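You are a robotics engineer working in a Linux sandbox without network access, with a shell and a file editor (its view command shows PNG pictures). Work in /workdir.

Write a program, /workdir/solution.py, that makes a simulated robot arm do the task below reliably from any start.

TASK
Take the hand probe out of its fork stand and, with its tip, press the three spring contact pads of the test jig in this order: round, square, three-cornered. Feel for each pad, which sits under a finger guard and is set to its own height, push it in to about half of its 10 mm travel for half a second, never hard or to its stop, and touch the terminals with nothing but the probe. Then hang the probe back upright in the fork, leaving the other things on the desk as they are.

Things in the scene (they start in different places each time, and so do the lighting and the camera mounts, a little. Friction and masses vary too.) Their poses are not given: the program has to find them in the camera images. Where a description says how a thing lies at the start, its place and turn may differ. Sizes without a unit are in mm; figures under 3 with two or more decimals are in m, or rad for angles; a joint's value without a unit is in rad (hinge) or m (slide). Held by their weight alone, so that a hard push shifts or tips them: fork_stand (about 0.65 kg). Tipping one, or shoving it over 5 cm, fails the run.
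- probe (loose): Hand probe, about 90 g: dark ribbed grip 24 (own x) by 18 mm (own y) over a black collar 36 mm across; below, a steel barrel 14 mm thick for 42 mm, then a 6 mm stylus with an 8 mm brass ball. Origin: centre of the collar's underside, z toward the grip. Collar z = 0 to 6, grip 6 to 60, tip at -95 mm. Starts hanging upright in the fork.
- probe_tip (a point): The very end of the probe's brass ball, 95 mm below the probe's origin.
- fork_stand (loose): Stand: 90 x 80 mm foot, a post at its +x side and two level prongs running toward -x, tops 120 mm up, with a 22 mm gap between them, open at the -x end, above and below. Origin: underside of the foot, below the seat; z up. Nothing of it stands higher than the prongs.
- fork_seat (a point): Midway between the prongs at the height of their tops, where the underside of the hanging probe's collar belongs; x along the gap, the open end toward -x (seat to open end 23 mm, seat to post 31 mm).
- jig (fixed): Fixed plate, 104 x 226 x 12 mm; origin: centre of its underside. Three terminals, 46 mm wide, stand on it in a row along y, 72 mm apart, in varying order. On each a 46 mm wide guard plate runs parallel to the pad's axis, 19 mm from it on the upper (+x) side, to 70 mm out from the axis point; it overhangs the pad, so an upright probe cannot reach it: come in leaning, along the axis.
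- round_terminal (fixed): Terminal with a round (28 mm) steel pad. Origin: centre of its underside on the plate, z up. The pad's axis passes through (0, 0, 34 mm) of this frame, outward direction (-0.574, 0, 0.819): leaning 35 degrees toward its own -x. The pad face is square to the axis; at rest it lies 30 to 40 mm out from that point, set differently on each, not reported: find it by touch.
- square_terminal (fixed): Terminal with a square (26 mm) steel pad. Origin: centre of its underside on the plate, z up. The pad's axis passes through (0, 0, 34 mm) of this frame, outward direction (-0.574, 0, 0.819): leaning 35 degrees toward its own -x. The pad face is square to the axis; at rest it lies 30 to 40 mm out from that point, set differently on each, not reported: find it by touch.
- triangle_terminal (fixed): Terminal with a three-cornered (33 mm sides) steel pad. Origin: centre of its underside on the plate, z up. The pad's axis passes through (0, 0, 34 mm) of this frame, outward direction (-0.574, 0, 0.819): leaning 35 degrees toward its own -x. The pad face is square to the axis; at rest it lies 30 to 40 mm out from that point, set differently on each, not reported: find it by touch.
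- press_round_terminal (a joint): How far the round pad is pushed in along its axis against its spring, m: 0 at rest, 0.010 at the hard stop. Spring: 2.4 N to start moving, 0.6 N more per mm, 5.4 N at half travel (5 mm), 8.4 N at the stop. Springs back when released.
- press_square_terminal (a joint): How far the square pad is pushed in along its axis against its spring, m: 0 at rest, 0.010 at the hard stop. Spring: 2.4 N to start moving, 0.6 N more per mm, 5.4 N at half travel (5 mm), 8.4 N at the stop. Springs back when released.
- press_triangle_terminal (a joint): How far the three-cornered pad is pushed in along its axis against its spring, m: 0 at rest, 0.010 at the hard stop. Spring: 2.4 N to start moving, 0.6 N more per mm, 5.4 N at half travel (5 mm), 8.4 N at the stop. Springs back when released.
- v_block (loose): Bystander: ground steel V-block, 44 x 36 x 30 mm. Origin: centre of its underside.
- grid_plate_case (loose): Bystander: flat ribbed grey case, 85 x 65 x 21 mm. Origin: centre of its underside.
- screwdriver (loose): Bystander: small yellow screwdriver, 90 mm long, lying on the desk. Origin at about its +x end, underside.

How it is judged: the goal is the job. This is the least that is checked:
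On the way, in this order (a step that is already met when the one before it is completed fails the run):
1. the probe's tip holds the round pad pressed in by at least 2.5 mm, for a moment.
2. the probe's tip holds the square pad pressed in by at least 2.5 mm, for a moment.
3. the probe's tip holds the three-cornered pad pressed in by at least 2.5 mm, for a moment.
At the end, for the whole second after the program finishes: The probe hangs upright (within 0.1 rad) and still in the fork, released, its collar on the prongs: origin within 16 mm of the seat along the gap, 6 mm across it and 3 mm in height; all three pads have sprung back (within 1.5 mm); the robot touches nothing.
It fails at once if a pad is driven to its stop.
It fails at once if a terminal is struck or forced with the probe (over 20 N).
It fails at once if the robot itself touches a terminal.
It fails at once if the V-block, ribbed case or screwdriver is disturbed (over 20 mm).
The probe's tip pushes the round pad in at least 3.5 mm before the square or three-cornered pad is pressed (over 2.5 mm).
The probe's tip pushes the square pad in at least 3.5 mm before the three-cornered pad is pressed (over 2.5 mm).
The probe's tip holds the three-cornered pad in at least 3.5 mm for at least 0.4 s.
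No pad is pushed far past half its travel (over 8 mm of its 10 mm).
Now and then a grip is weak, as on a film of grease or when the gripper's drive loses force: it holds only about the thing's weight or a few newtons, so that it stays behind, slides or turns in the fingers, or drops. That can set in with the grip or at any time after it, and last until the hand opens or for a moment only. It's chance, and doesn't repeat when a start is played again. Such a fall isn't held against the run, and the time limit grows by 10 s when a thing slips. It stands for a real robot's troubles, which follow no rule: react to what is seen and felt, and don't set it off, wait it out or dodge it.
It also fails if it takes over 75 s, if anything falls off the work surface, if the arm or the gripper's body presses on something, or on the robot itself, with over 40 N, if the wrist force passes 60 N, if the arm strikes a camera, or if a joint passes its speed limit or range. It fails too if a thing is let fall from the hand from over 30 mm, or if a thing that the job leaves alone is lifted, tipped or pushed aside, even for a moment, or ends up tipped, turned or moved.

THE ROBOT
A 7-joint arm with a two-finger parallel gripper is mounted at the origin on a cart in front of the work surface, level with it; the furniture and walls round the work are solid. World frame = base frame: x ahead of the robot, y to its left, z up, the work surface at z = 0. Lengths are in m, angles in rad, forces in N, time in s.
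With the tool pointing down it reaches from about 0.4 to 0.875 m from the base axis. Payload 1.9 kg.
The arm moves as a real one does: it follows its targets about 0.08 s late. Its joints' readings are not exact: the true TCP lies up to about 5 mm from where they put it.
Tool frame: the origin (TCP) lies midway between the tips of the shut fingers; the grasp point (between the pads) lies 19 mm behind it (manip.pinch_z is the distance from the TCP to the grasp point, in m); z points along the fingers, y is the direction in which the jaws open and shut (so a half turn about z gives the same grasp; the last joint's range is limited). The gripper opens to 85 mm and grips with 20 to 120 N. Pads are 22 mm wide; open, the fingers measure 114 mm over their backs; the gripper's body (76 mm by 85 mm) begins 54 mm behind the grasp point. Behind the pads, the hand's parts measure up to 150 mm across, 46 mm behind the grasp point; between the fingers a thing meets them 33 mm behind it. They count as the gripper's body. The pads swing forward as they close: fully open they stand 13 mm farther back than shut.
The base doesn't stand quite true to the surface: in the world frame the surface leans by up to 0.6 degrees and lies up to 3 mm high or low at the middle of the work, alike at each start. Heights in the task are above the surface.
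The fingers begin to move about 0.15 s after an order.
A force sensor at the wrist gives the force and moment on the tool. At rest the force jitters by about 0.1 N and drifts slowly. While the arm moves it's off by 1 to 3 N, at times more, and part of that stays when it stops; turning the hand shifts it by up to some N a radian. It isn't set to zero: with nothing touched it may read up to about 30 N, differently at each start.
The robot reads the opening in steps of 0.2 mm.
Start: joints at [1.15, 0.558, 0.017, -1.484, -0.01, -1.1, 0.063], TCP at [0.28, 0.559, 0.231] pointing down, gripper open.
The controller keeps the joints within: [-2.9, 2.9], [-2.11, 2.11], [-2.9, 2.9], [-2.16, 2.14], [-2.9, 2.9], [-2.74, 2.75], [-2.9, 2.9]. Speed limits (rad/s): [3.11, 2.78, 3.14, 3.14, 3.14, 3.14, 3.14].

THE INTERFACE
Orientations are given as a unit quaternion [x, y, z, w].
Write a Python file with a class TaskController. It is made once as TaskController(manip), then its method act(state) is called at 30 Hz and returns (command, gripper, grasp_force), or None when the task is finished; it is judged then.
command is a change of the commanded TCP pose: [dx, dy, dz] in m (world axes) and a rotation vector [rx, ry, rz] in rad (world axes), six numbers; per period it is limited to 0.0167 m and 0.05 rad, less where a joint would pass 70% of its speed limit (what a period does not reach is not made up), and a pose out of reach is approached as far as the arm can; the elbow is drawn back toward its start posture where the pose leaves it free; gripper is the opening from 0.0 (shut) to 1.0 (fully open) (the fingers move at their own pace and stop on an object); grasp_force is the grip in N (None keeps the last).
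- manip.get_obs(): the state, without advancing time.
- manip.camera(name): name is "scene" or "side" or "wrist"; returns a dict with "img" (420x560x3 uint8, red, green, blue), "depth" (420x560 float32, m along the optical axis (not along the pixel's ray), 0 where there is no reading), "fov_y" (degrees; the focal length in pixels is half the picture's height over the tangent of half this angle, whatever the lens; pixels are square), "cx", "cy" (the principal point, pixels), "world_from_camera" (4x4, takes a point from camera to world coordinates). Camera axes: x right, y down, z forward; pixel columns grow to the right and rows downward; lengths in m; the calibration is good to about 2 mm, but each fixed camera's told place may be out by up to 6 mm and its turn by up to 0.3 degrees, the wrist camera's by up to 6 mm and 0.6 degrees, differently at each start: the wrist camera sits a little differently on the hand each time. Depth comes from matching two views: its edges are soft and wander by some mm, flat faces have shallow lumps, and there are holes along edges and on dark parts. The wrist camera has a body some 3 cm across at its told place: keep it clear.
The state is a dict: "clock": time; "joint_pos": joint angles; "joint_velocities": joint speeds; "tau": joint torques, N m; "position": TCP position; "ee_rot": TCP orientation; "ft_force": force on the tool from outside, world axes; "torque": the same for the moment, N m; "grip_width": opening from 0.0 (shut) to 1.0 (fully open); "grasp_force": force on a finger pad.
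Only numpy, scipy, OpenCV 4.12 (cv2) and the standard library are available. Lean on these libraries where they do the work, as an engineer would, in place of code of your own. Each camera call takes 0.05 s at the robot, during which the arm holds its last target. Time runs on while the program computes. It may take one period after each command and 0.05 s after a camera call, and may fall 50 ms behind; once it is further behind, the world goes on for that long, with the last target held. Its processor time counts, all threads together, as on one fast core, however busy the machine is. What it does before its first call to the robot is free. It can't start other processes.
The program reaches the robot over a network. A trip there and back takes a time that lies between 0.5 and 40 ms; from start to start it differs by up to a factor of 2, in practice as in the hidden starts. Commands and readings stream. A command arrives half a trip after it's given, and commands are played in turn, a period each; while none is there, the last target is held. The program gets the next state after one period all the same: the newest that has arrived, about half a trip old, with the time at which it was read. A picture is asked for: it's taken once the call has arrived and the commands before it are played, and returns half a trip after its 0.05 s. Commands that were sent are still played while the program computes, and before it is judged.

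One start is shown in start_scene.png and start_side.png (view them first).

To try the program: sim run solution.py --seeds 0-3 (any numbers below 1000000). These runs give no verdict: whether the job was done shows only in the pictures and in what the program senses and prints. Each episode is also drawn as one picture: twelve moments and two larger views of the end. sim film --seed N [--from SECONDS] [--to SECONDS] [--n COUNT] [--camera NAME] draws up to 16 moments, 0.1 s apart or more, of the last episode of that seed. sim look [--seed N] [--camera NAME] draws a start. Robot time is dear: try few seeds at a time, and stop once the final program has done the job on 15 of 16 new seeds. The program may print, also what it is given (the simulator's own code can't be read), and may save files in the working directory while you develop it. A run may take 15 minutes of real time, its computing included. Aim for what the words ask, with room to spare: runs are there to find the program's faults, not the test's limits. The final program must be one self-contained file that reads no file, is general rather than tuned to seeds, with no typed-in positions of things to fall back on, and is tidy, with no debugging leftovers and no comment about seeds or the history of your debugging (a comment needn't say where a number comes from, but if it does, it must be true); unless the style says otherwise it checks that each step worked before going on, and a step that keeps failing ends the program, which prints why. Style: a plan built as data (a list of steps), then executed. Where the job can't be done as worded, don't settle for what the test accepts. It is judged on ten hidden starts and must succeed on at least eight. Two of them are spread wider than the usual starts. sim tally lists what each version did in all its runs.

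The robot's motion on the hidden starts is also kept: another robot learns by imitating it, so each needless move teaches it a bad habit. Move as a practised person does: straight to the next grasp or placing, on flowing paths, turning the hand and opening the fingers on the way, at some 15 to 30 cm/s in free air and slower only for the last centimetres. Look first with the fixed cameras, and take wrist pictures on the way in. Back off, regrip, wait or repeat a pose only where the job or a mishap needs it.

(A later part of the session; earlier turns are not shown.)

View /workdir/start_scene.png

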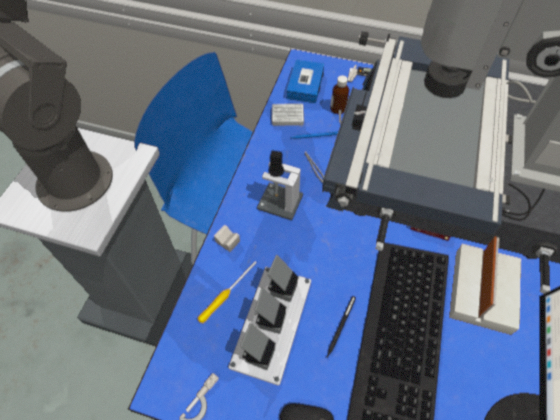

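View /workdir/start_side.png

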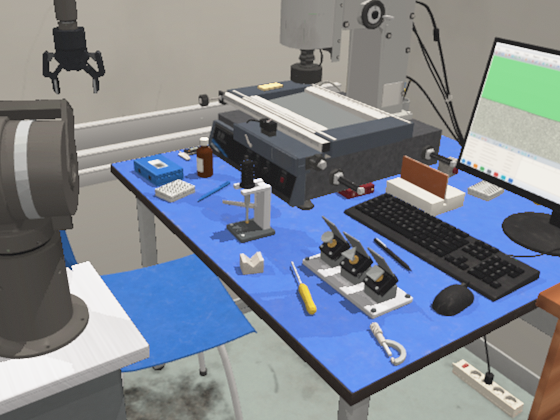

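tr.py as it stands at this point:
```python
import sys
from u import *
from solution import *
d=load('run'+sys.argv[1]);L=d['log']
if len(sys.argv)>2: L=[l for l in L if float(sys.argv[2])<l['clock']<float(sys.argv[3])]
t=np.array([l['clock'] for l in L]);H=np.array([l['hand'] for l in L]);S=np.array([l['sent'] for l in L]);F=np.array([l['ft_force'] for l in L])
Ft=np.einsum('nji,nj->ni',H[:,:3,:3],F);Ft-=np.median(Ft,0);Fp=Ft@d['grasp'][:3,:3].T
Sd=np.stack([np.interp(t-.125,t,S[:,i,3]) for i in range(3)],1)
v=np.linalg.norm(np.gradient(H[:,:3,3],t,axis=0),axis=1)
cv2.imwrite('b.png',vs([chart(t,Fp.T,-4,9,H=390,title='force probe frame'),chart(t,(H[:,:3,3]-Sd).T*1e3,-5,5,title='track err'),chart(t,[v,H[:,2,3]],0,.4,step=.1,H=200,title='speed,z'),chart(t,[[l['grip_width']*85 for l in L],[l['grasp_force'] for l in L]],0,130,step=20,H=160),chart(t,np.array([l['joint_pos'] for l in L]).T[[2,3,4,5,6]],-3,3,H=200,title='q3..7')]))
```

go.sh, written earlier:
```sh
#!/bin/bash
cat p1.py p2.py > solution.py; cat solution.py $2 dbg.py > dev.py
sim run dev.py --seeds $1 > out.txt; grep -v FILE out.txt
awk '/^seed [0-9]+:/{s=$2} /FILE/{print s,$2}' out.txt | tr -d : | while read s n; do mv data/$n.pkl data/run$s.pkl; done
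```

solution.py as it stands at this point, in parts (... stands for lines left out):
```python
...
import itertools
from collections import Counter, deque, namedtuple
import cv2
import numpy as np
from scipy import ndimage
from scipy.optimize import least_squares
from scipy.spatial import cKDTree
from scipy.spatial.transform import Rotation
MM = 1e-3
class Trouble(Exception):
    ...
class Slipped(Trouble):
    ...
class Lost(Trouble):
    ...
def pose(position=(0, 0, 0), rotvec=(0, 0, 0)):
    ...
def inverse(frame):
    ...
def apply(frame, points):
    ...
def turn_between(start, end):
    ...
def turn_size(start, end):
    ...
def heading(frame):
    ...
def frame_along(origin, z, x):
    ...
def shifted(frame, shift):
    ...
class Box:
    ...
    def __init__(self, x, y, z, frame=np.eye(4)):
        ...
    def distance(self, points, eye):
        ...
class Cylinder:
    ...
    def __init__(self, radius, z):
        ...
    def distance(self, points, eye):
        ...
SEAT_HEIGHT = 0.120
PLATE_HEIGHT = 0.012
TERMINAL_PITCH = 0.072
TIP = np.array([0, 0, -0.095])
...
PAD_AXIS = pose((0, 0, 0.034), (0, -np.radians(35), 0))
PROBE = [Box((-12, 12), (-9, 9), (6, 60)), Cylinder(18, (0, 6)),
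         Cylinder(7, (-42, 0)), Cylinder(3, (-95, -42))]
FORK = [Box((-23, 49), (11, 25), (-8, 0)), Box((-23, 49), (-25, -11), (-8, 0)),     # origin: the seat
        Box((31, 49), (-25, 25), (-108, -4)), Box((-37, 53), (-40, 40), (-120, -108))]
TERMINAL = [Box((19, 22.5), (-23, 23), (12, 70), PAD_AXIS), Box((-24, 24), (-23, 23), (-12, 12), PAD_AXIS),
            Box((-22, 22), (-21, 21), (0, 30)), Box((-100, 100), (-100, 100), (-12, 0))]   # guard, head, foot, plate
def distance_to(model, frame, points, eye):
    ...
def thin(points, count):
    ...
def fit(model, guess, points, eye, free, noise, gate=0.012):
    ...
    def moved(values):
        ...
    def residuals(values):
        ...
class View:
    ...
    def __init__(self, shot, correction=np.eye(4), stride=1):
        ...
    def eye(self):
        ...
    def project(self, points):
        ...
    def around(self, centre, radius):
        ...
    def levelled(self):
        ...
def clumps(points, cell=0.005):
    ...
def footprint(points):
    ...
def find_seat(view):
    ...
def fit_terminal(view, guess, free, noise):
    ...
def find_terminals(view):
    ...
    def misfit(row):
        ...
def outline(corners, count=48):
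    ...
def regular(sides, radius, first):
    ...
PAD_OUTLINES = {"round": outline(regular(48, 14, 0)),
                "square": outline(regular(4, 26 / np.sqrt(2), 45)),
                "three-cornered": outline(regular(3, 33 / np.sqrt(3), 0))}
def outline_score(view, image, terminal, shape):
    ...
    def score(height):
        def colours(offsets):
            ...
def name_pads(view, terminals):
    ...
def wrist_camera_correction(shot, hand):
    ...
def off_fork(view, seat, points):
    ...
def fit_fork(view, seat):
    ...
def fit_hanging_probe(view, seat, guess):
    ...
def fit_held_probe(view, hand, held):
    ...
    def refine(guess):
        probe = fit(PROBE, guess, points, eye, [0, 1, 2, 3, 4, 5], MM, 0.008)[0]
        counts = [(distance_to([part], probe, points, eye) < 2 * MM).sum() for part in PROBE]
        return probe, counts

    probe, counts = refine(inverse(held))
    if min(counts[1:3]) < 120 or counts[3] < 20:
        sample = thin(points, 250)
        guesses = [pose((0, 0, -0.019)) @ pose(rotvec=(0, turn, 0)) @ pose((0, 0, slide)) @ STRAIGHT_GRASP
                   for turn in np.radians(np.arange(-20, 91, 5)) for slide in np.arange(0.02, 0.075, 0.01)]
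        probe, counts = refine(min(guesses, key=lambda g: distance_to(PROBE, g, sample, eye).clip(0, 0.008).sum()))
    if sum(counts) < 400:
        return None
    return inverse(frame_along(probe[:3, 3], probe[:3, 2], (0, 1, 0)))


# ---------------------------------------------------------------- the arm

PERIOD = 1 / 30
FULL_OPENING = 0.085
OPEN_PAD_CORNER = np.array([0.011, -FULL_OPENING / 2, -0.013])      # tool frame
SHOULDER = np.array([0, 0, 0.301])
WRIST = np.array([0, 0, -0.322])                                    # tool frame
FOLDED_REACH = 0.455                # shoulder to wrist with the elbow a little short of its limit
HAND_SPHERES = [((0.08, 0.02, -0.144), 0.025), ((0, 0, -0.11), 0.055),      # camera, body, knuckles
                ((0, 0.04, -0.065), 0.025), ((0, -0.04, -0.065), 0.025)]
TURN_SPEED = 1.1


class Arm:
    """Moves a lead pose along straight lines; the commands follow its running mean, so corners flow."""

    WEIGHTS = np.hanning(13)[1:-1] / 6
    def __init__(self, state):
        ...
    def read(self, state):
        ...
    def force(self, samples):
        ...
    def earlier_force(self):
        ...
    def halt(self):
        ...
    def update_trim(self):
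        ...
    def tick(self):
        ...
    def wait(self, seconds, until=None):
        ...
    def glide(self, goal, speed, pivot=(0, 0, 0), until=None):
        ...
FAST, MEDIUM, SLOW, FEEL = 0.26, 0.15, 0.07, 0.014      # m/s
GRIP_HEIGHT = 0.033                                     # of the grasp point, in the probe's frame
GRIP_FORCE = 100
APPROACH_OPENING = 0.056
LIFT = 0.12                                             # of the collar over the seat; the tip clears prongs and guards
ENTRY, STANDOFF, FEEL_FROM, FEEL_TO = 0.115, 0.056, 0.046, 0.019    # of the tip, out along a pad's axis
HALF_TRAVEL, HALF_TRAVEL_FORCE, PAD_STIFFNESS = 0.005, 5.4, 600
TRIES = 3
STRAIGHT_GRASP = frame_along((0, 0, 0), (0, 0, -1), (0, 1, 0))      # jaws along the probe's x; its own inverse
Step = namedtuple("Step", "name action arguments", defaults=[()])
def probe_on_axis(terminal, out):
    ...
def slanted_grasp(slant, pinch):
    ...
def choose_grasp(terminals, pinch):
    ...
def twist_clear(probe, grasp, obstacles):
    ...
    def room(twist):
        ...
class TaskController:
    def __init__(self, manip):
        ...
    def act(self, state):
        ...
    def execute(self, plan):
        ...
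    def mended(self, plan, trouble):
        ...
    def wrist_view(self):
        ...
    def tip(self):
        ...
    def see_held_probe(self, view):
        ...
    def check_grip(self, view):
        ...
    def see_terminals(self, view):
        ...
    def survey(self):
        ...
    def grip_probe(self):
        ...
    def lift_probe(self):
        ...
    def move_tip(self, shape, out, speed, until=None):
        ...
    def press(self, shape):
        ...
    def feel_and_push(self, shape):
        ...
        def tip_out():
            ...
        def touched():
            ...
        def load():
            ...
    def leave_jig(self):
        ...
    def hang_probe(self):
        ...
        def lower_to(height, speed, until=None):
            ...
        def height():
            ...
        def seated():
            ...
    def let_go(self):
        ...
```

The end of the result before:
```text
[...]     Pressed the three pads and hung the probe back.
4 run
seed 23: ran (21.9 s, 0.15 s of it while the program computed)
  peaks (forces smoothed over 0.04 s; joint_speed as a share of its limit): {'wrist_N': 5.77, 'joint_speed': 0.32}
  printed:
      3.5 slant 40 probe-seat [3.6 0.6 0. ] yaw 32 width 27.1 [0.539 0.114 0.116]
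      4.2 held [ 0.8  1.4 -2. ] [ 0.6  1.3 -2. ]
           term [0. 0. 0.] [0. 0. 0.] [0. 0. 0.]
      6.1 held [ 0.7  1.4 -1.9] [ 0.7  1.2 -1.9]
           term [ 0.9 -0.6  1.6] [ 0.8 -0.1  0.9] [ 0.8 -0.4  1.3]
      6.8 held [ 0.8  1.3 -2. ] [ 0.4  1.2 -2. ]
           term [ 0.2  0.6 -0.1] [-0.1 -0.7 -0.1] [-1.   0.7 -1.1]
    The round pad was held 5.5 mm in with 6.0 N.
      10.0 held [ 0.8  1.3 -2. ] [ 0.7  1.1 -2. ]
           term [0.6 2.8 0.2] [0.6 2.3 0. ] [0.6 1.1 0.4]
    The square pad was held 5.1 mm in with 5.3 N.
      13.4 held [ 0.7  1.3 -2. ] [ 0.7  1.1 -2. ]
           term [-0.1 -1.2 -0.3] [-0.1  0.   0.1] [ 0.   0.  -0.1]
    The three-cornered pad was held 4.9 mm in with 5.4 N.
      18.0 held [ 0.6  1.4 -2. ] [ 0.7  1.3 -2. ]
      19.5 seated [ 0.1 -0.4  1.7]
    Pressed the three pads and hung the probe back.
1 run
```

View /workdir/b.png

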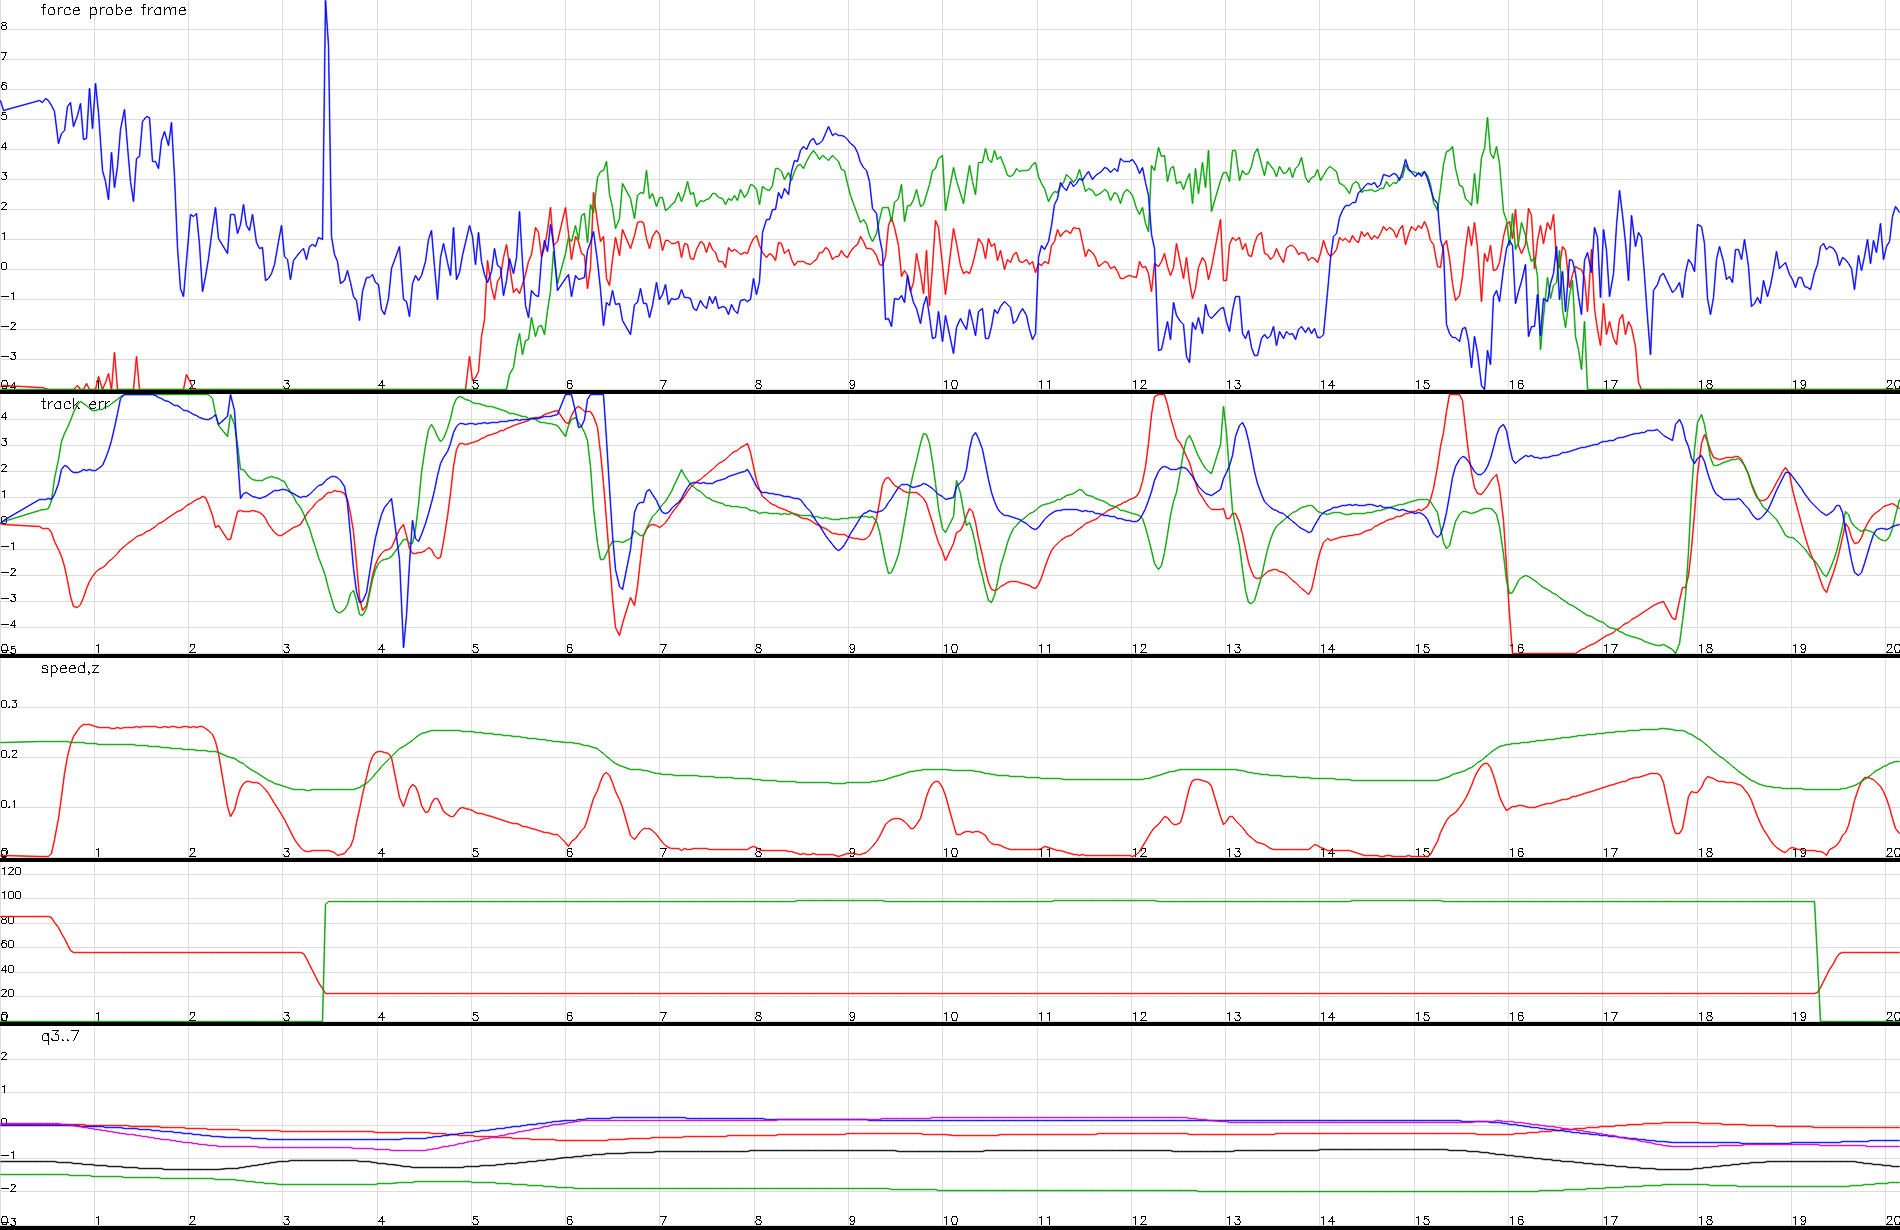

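```bash
cd /workdir; sim film --seed 23 --from 2.4 --to 4.2 --n 4 --camera side; sed -i 's/^TURN_SPEED = 1.1/TURN_SPEED = 1.3/' p2.py; ./go.sh 100-111 | grep -vE "drawn|term |held \[" | cut -c1-170; ls -t pics | head -20
```

```text
picture: /workdir/pics/part_0_23.png
seed 100: ran (22.4 s, 0.12 s of it while the program computed)
  peaks (forces smoothed over 0.04 s; joint_speed as a share of its limit): {'wrist_N': 7.97, 'joint_speed': 0.19}
  printed:
      3.5 slant 38 probe-seat [ 6.6 -0.3  0. ] yaw 7 width 22.5 [0.5   0.091 0.116]
    The round pad was held 5.6 mm in with 5.4 N.
    The square pad was held 5.5 mm in with 5.5 N.
    The three-cornered pad was held 5.5 mm in with 5.3 N.
      20.0 seated [-0.  -0.3  1.8]
    Pressed the three pads and hung the probe back.
seed 101: ran (20.65 s, 0.11 s of it while the program computed)
  peaks (forces smoothed over 0.04 s; joint_speed as a share of its limit): {'wrist_N': 4.93, 'joint_speed': 0.25}
  printed:
      3.2 slant 35 probe-seat [ 1.3 -0.1  0. ] yaw 6 width 22.5 [0.464 0.162 0.116]
    The round pad was held 5.3 mm in with 5.5 N.
    The square pad was held 4.7 mm in with 5.4 N.
    The three-cornered pad was held 4.4 mm in with 5.1 N.
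      18.3 seated [ 0.3 -0.8  2. ]
    Pressed the three pads and hung the probe back.
seed 102: ran (19.6 s, 0.25 s of it while the program computed)
  peaks (forces smoothed over 0.04 s; joint_speed as a share of its limit): {'wrist_N': 7.91, 'joint_speed': 0.23}
  printed:
      3.1 slant 38 probe-seat [ 4.1 -0.2  0. ] yaw 2 width 22.5 [0.43  0.22  0.115]
    The round pad was held 5.8 mm in with 5.5 N.
    The square pad was held 5.3 mm in with 5.5 N.
    The three-cornered pad was held 4.3 mm in with 4.9 N.
      17.2 seated [ 0.  -0.7  2. ]
    Pressed the three pads and hung the probe back.
seed 103: ran (18.97 s, 0.3 s of it while the program computed)
  peaks (forces smoothed over 0.04 s; joint_speed as a share of its limit): {'wrist_N': 8.0, 'joint_speed': 0.21}
  printed:
      3.6 slant 35 probe-seat [6.2 0.3 0. ] yaw -2 width 22.5 [0.513 0.135 0.115]
    The round pad was held 5.9 mm in with 5.4 N.
    The square pad was held 5.5 mm in with 5.6 N.
    The three-cornered pad was held 5.7 mm in with 5.8 N.
      16.6 seated [-0.3 -0.4  1.9]
    Pressed the three pads and hung the probe back.
seed 104: ran (32.48 s, 0.22 s of it while the program computed)
  peaks (forces smoothed over 0.04 s; joint_speed as a share of its limit): {'wrist_N': 6.52, 'joint_speed': 0.25}
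  printed:
      3.3 slant 35 probe-seat [-1.  -0.6  0. ] yaw 8 width 22.5 [0.42  0.162 0.116]
    Could not press the round pad: the probe pushes with only 2.4 N.
      12.7 seated [ 0.  -1.1  1.9]
      15.2 slant 35 probe-seat [-3.2 -2.6  0. ] yaw 8 width 22.5 [0.422 0.162 0.116]
    The round pad was held 4.8 mm in with 5.8 N.
    The square pad was held 5.4 mm in with 5.7 N.
    The three-cornered pad was held 4.4 mm in with 4.8 N.
      30.1 seated [-0.2 -1.3  1.8]
    Pressed the three pads and hung the probe back.
      WEAK 180 [(6.8, 38), (7.8, 23), (8.8, 25), (9.9, 25), (10.9, 25), (12.1, 25)] (30.3, 50)
seed 105: ran (21.39 s, 0.23 s of it while the program computed)
  peaks (forces smoothed over 0.04 s; joint_speed as a share of its limit): {'wrist_N': 6.01, 'joint_speed': 0.27}
  printed:
      3.5 slant 35 probe-seat [ 5.4 -0.3  0. ] yaw -3 width 22.5 [0.49  0.154 0.115]
    The round pad was held 4.6 mm in with 5.6 N.
    The square pad was held 4.4 mm in with 5.2 N.
    The three-cornered pad was held 5.0 mm in with 5.3 N.
      19.0 seated [-0.1 -0.9  1.8]
    Pressed the three pads and hung the probe back.
seed 106: ran (20.52 s, 0.24 s of it while the program computed)
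  peaks (forces smoothed over 0.04 s; joint_speed as a share of its limit): {'wrist_N': 8.3, 'joint_speed': 0.23}
  printed:
      3.7 slant 38 probe-seat [0.4 0.1 0. ] yaw 3 width 23.1 [0.516 0.104 0.116]
    The round pad was held 5.6 mm in with 5.5 N.
    The square pad was held 5.7 mm in with 5.5 N.
    The three-cornered pad was held 4.5 mm in with 5.4 N.
      18.1 seated [-0.4 -0.6  1.9]
    Pressed the three pads and hung the probe back.
seed 107: ran (20.67 s, 0.23 s of it while the program computed)
  peaks (forces smoothed over 0.04 s; joint_speed as a share of its limit): {'wrist_N': 5.41, 'joint_speed': 0.24}
  printed:
      3.6 slant 35 probe-seat [ 7.3 -0.5  0. ] yaw 4 width 22.5 [0.497 0.096 0.115]
    The round pad was held 4.7 mm in with 5.1 N.
    The square pad was held 5.7 mm in with 5.4 N.
    The three-cornered pad was held 5.8 mm in with 5.6 N.
      18.3 seated [ 0.3 -0.7  2. ]
    Pressed the three pads and hung the probe back.
seed 108: ran (20.77 s, 0.25 s of it while the program computed)
  peaks (forces smoothed over 0.04 s; joint_speed as a share of its limit): {'wrist_N': 6.39, 'joint_speed': 0.23}
  printed:
      3.2 slant 35 probe-seat [-2.3 -0.5  0. ] yaw 5 width 22.5 [0.47  0.215 0.116]
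    The round pad was held 5.3 mm in with 5.8 N.
    The square pad was held 5.6 mm in with 5.5 N.
    The three-cornered pad was held 5.4 mm in with 5.6 N.
      18.4 seated [-0.  -0.9  1.8]
    Pressed the three pads and hung the probe back.
seed 109: ran (20.93 s, 0.38 s of it while the program computed)
  peaks (forces smoothed over 0.04 s; joint_speed as a share of its limit): {'wrist_N': 5.34, 'joint_speed': 0.2}
  printed:
      3.6 slant 38 probe-seat [-5.8 -0.8  0. ] yaw 7 width 22.5 [0.421 0.125 0.116]
    The round pad was held 5.6 mm in with 5.2 N.
    The square pad was held 5.4 mm in with 5.2 N.
    The three-cornered pad was held 5.2 mm in with 5.4 N.
      18.5 seated [ 0.4 -0.6  2. ]
    Pressed the three pads and hung the probe back.
seed 110: ran (21.84 s, 0.22 s of it while the program computed)
  peaks (forces smoothed over 0.04 s; joint_speed as a share of its limit): {'wrist_N': 6.41, 'joint_speed': 0.19}
  printed:
      3.2 slant 35 probe-seat [ 4.2 -0.6  0. ] yaw -1 width 22.5 [0.462 0.207 0.116]
    The round pad was held 4.8 mm in with 5.7 N.
    The square pad was held 5.3 mm in with 5.1 N.
    The three-cornered pad was held 4.4 mm in with 5.0 N.
      19.4 seated [-0.4 -1.1  1.7]
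    Pressed the three pads and hung the probe back.
      WEAK 10 [(8.4, 72), (8.5, 14), (8.5, 12), (8.6, 11), (8.7, 85)] (19.6, 55)
seed 111: ran (20.81 s, 0.45 s of it while the program computed)
  peaks (forces smoothed over 0.04 s; joint_speed as a share of its limit): {'wrist_N': 8.17, 'joint_speed': 0.28}
  printed:
      3.8 slant 35 probe-seat [ 2.8 -1.   0. ] yaw 7 width 22.5 [0.478 0.114 0.115]
    The round pad was held 5.4 mm in with 5.6 N.
    The square pad was held 5.0 mm in with 5.3 N.
    The three-cornered pad was held 4.3 mm in with 5.1 N.
      18.4 seated [-0.6 -1.   1.8]
    Pressed the three pads and hung the probe back.
12 run
film_53_111.png
film_53_110.png
film_53_109.png
film_53_108.png
film_53_107.png
film_53_106.png
film_53_105.png
film_53_104.png
film_53_103.png
film_53_102.png
film_53_101.png
film_53_100.png
part_0_23.png
film_41_23.png
film_40_10.png
film_40_9.png
film_40_8.png
film_40_7.png
film_36_3.png
film_36_2.png
```

```bash
cd /workdir; grep -A32 "^seed 104: " out.txt | grep -v term; grep -A18 "^seed 110: " out.txt | grep held; python3 tr.py 104 5 17
```

View /workdir/b.png

View /workdir/pics/part_0_23.png

```text
seed 104: ran (32.48 s, 0.22 s of it while the program computed)
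  peaks (forces smoothed over 0.04 s; joint_speed as a share of its limit): {'wrist_N': 6.52, 'joint_speed': 0.25}
  printed:
      3.3 slant 35 probe-seat [-1.  -0.6  0. ] yaw 8 width 22.5 [0.42  0.162 0.116]
      4.0 held [ 0.4  0.6 -1. ] [ 0.6  0.8 -1. ]
      5.4 held [ 0.4  0.6 -1.1] [ 0.   0.7 -1.1]
      6.1 held [ 0.2  0.7 -1. ] [ 0.   0.8 -1. ]
    Could not press the round pad: the probe pushes with only 2.4 N.
      10.9 held [ 0.2 -2.3  5.3] [0.7 1.9 5.4]
      11.2 held [ 0.1 -2.3  5.3] [1.2 1.9 5.4]
      12.7 seated [ 0.  -1.1  1.9]
      15.2 slant 35 probe-seat [-3.2 -2.6  0. ] yaw 8 width 22.5 [0.422 0.162 0.116]
      15.8 held [-0.1  2.3 -1.3] [ 0.8  2.3 -1.3]
      17.2 held [-0.2  2.3 -1.1] [ 0.4  2.6 -1.1]
      17.9 held [ 0.1  2.2 -1.2] [-0.   2.2 -1.2]
    The round pad was held 4.8 mm in with 5.8 N.
      21.0 held [-0.   2.3 -1.1] [ 0.   2.4 -1.1]
    The square pad was held 5.4 mm in with 5.7 N.
      24.3 held [-0.1  2.3 -1.3] [ 0.2  2.3 -1.3]
    The three-cornered pad was held 4.4 mm in with 4.8 N.
      28.6 held [-0.2  2.3 -1.3] [ 0.3  2.4 -1.3]
      30.1 seated [-0.2 -1.3  1.8]
    Pressed the three pads and hung the probe back.
      WEAK 180 [(6.8, 38), (7.8, 23), (8.8, 25), (9.9, 25), (10.9, 25), (12.1, 25)] (30.3, 50)
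    FILE r08768
      3.9 held [-0.   3.  -1.5] [-1.1  3.6 -1.5]
      5.4 held [-0.2  2.9 -1.5] [-0.6  3.4 -1.5]
      6.1 held [-0.2  2.8 -1.5] [-0.6  3.4 -1.5]
    The round pad was held 4.8 mm in with 5.7 N.
      9.3 held [-0.2 -4.5  1.9] [ 0.6 -8.3  2. ]
    The square pad was held 5.3 mm in with 5.1 N.
      13.3 held [-0.1 -4.5  2. ] [ 0.3 -8.2  2.1]
    The three-cornered pad was held 4.4 mm in with 5.0 N.
      18.0 held [ 0.1 -4.4  2. ] [-0.1 -8.   2.1]
```

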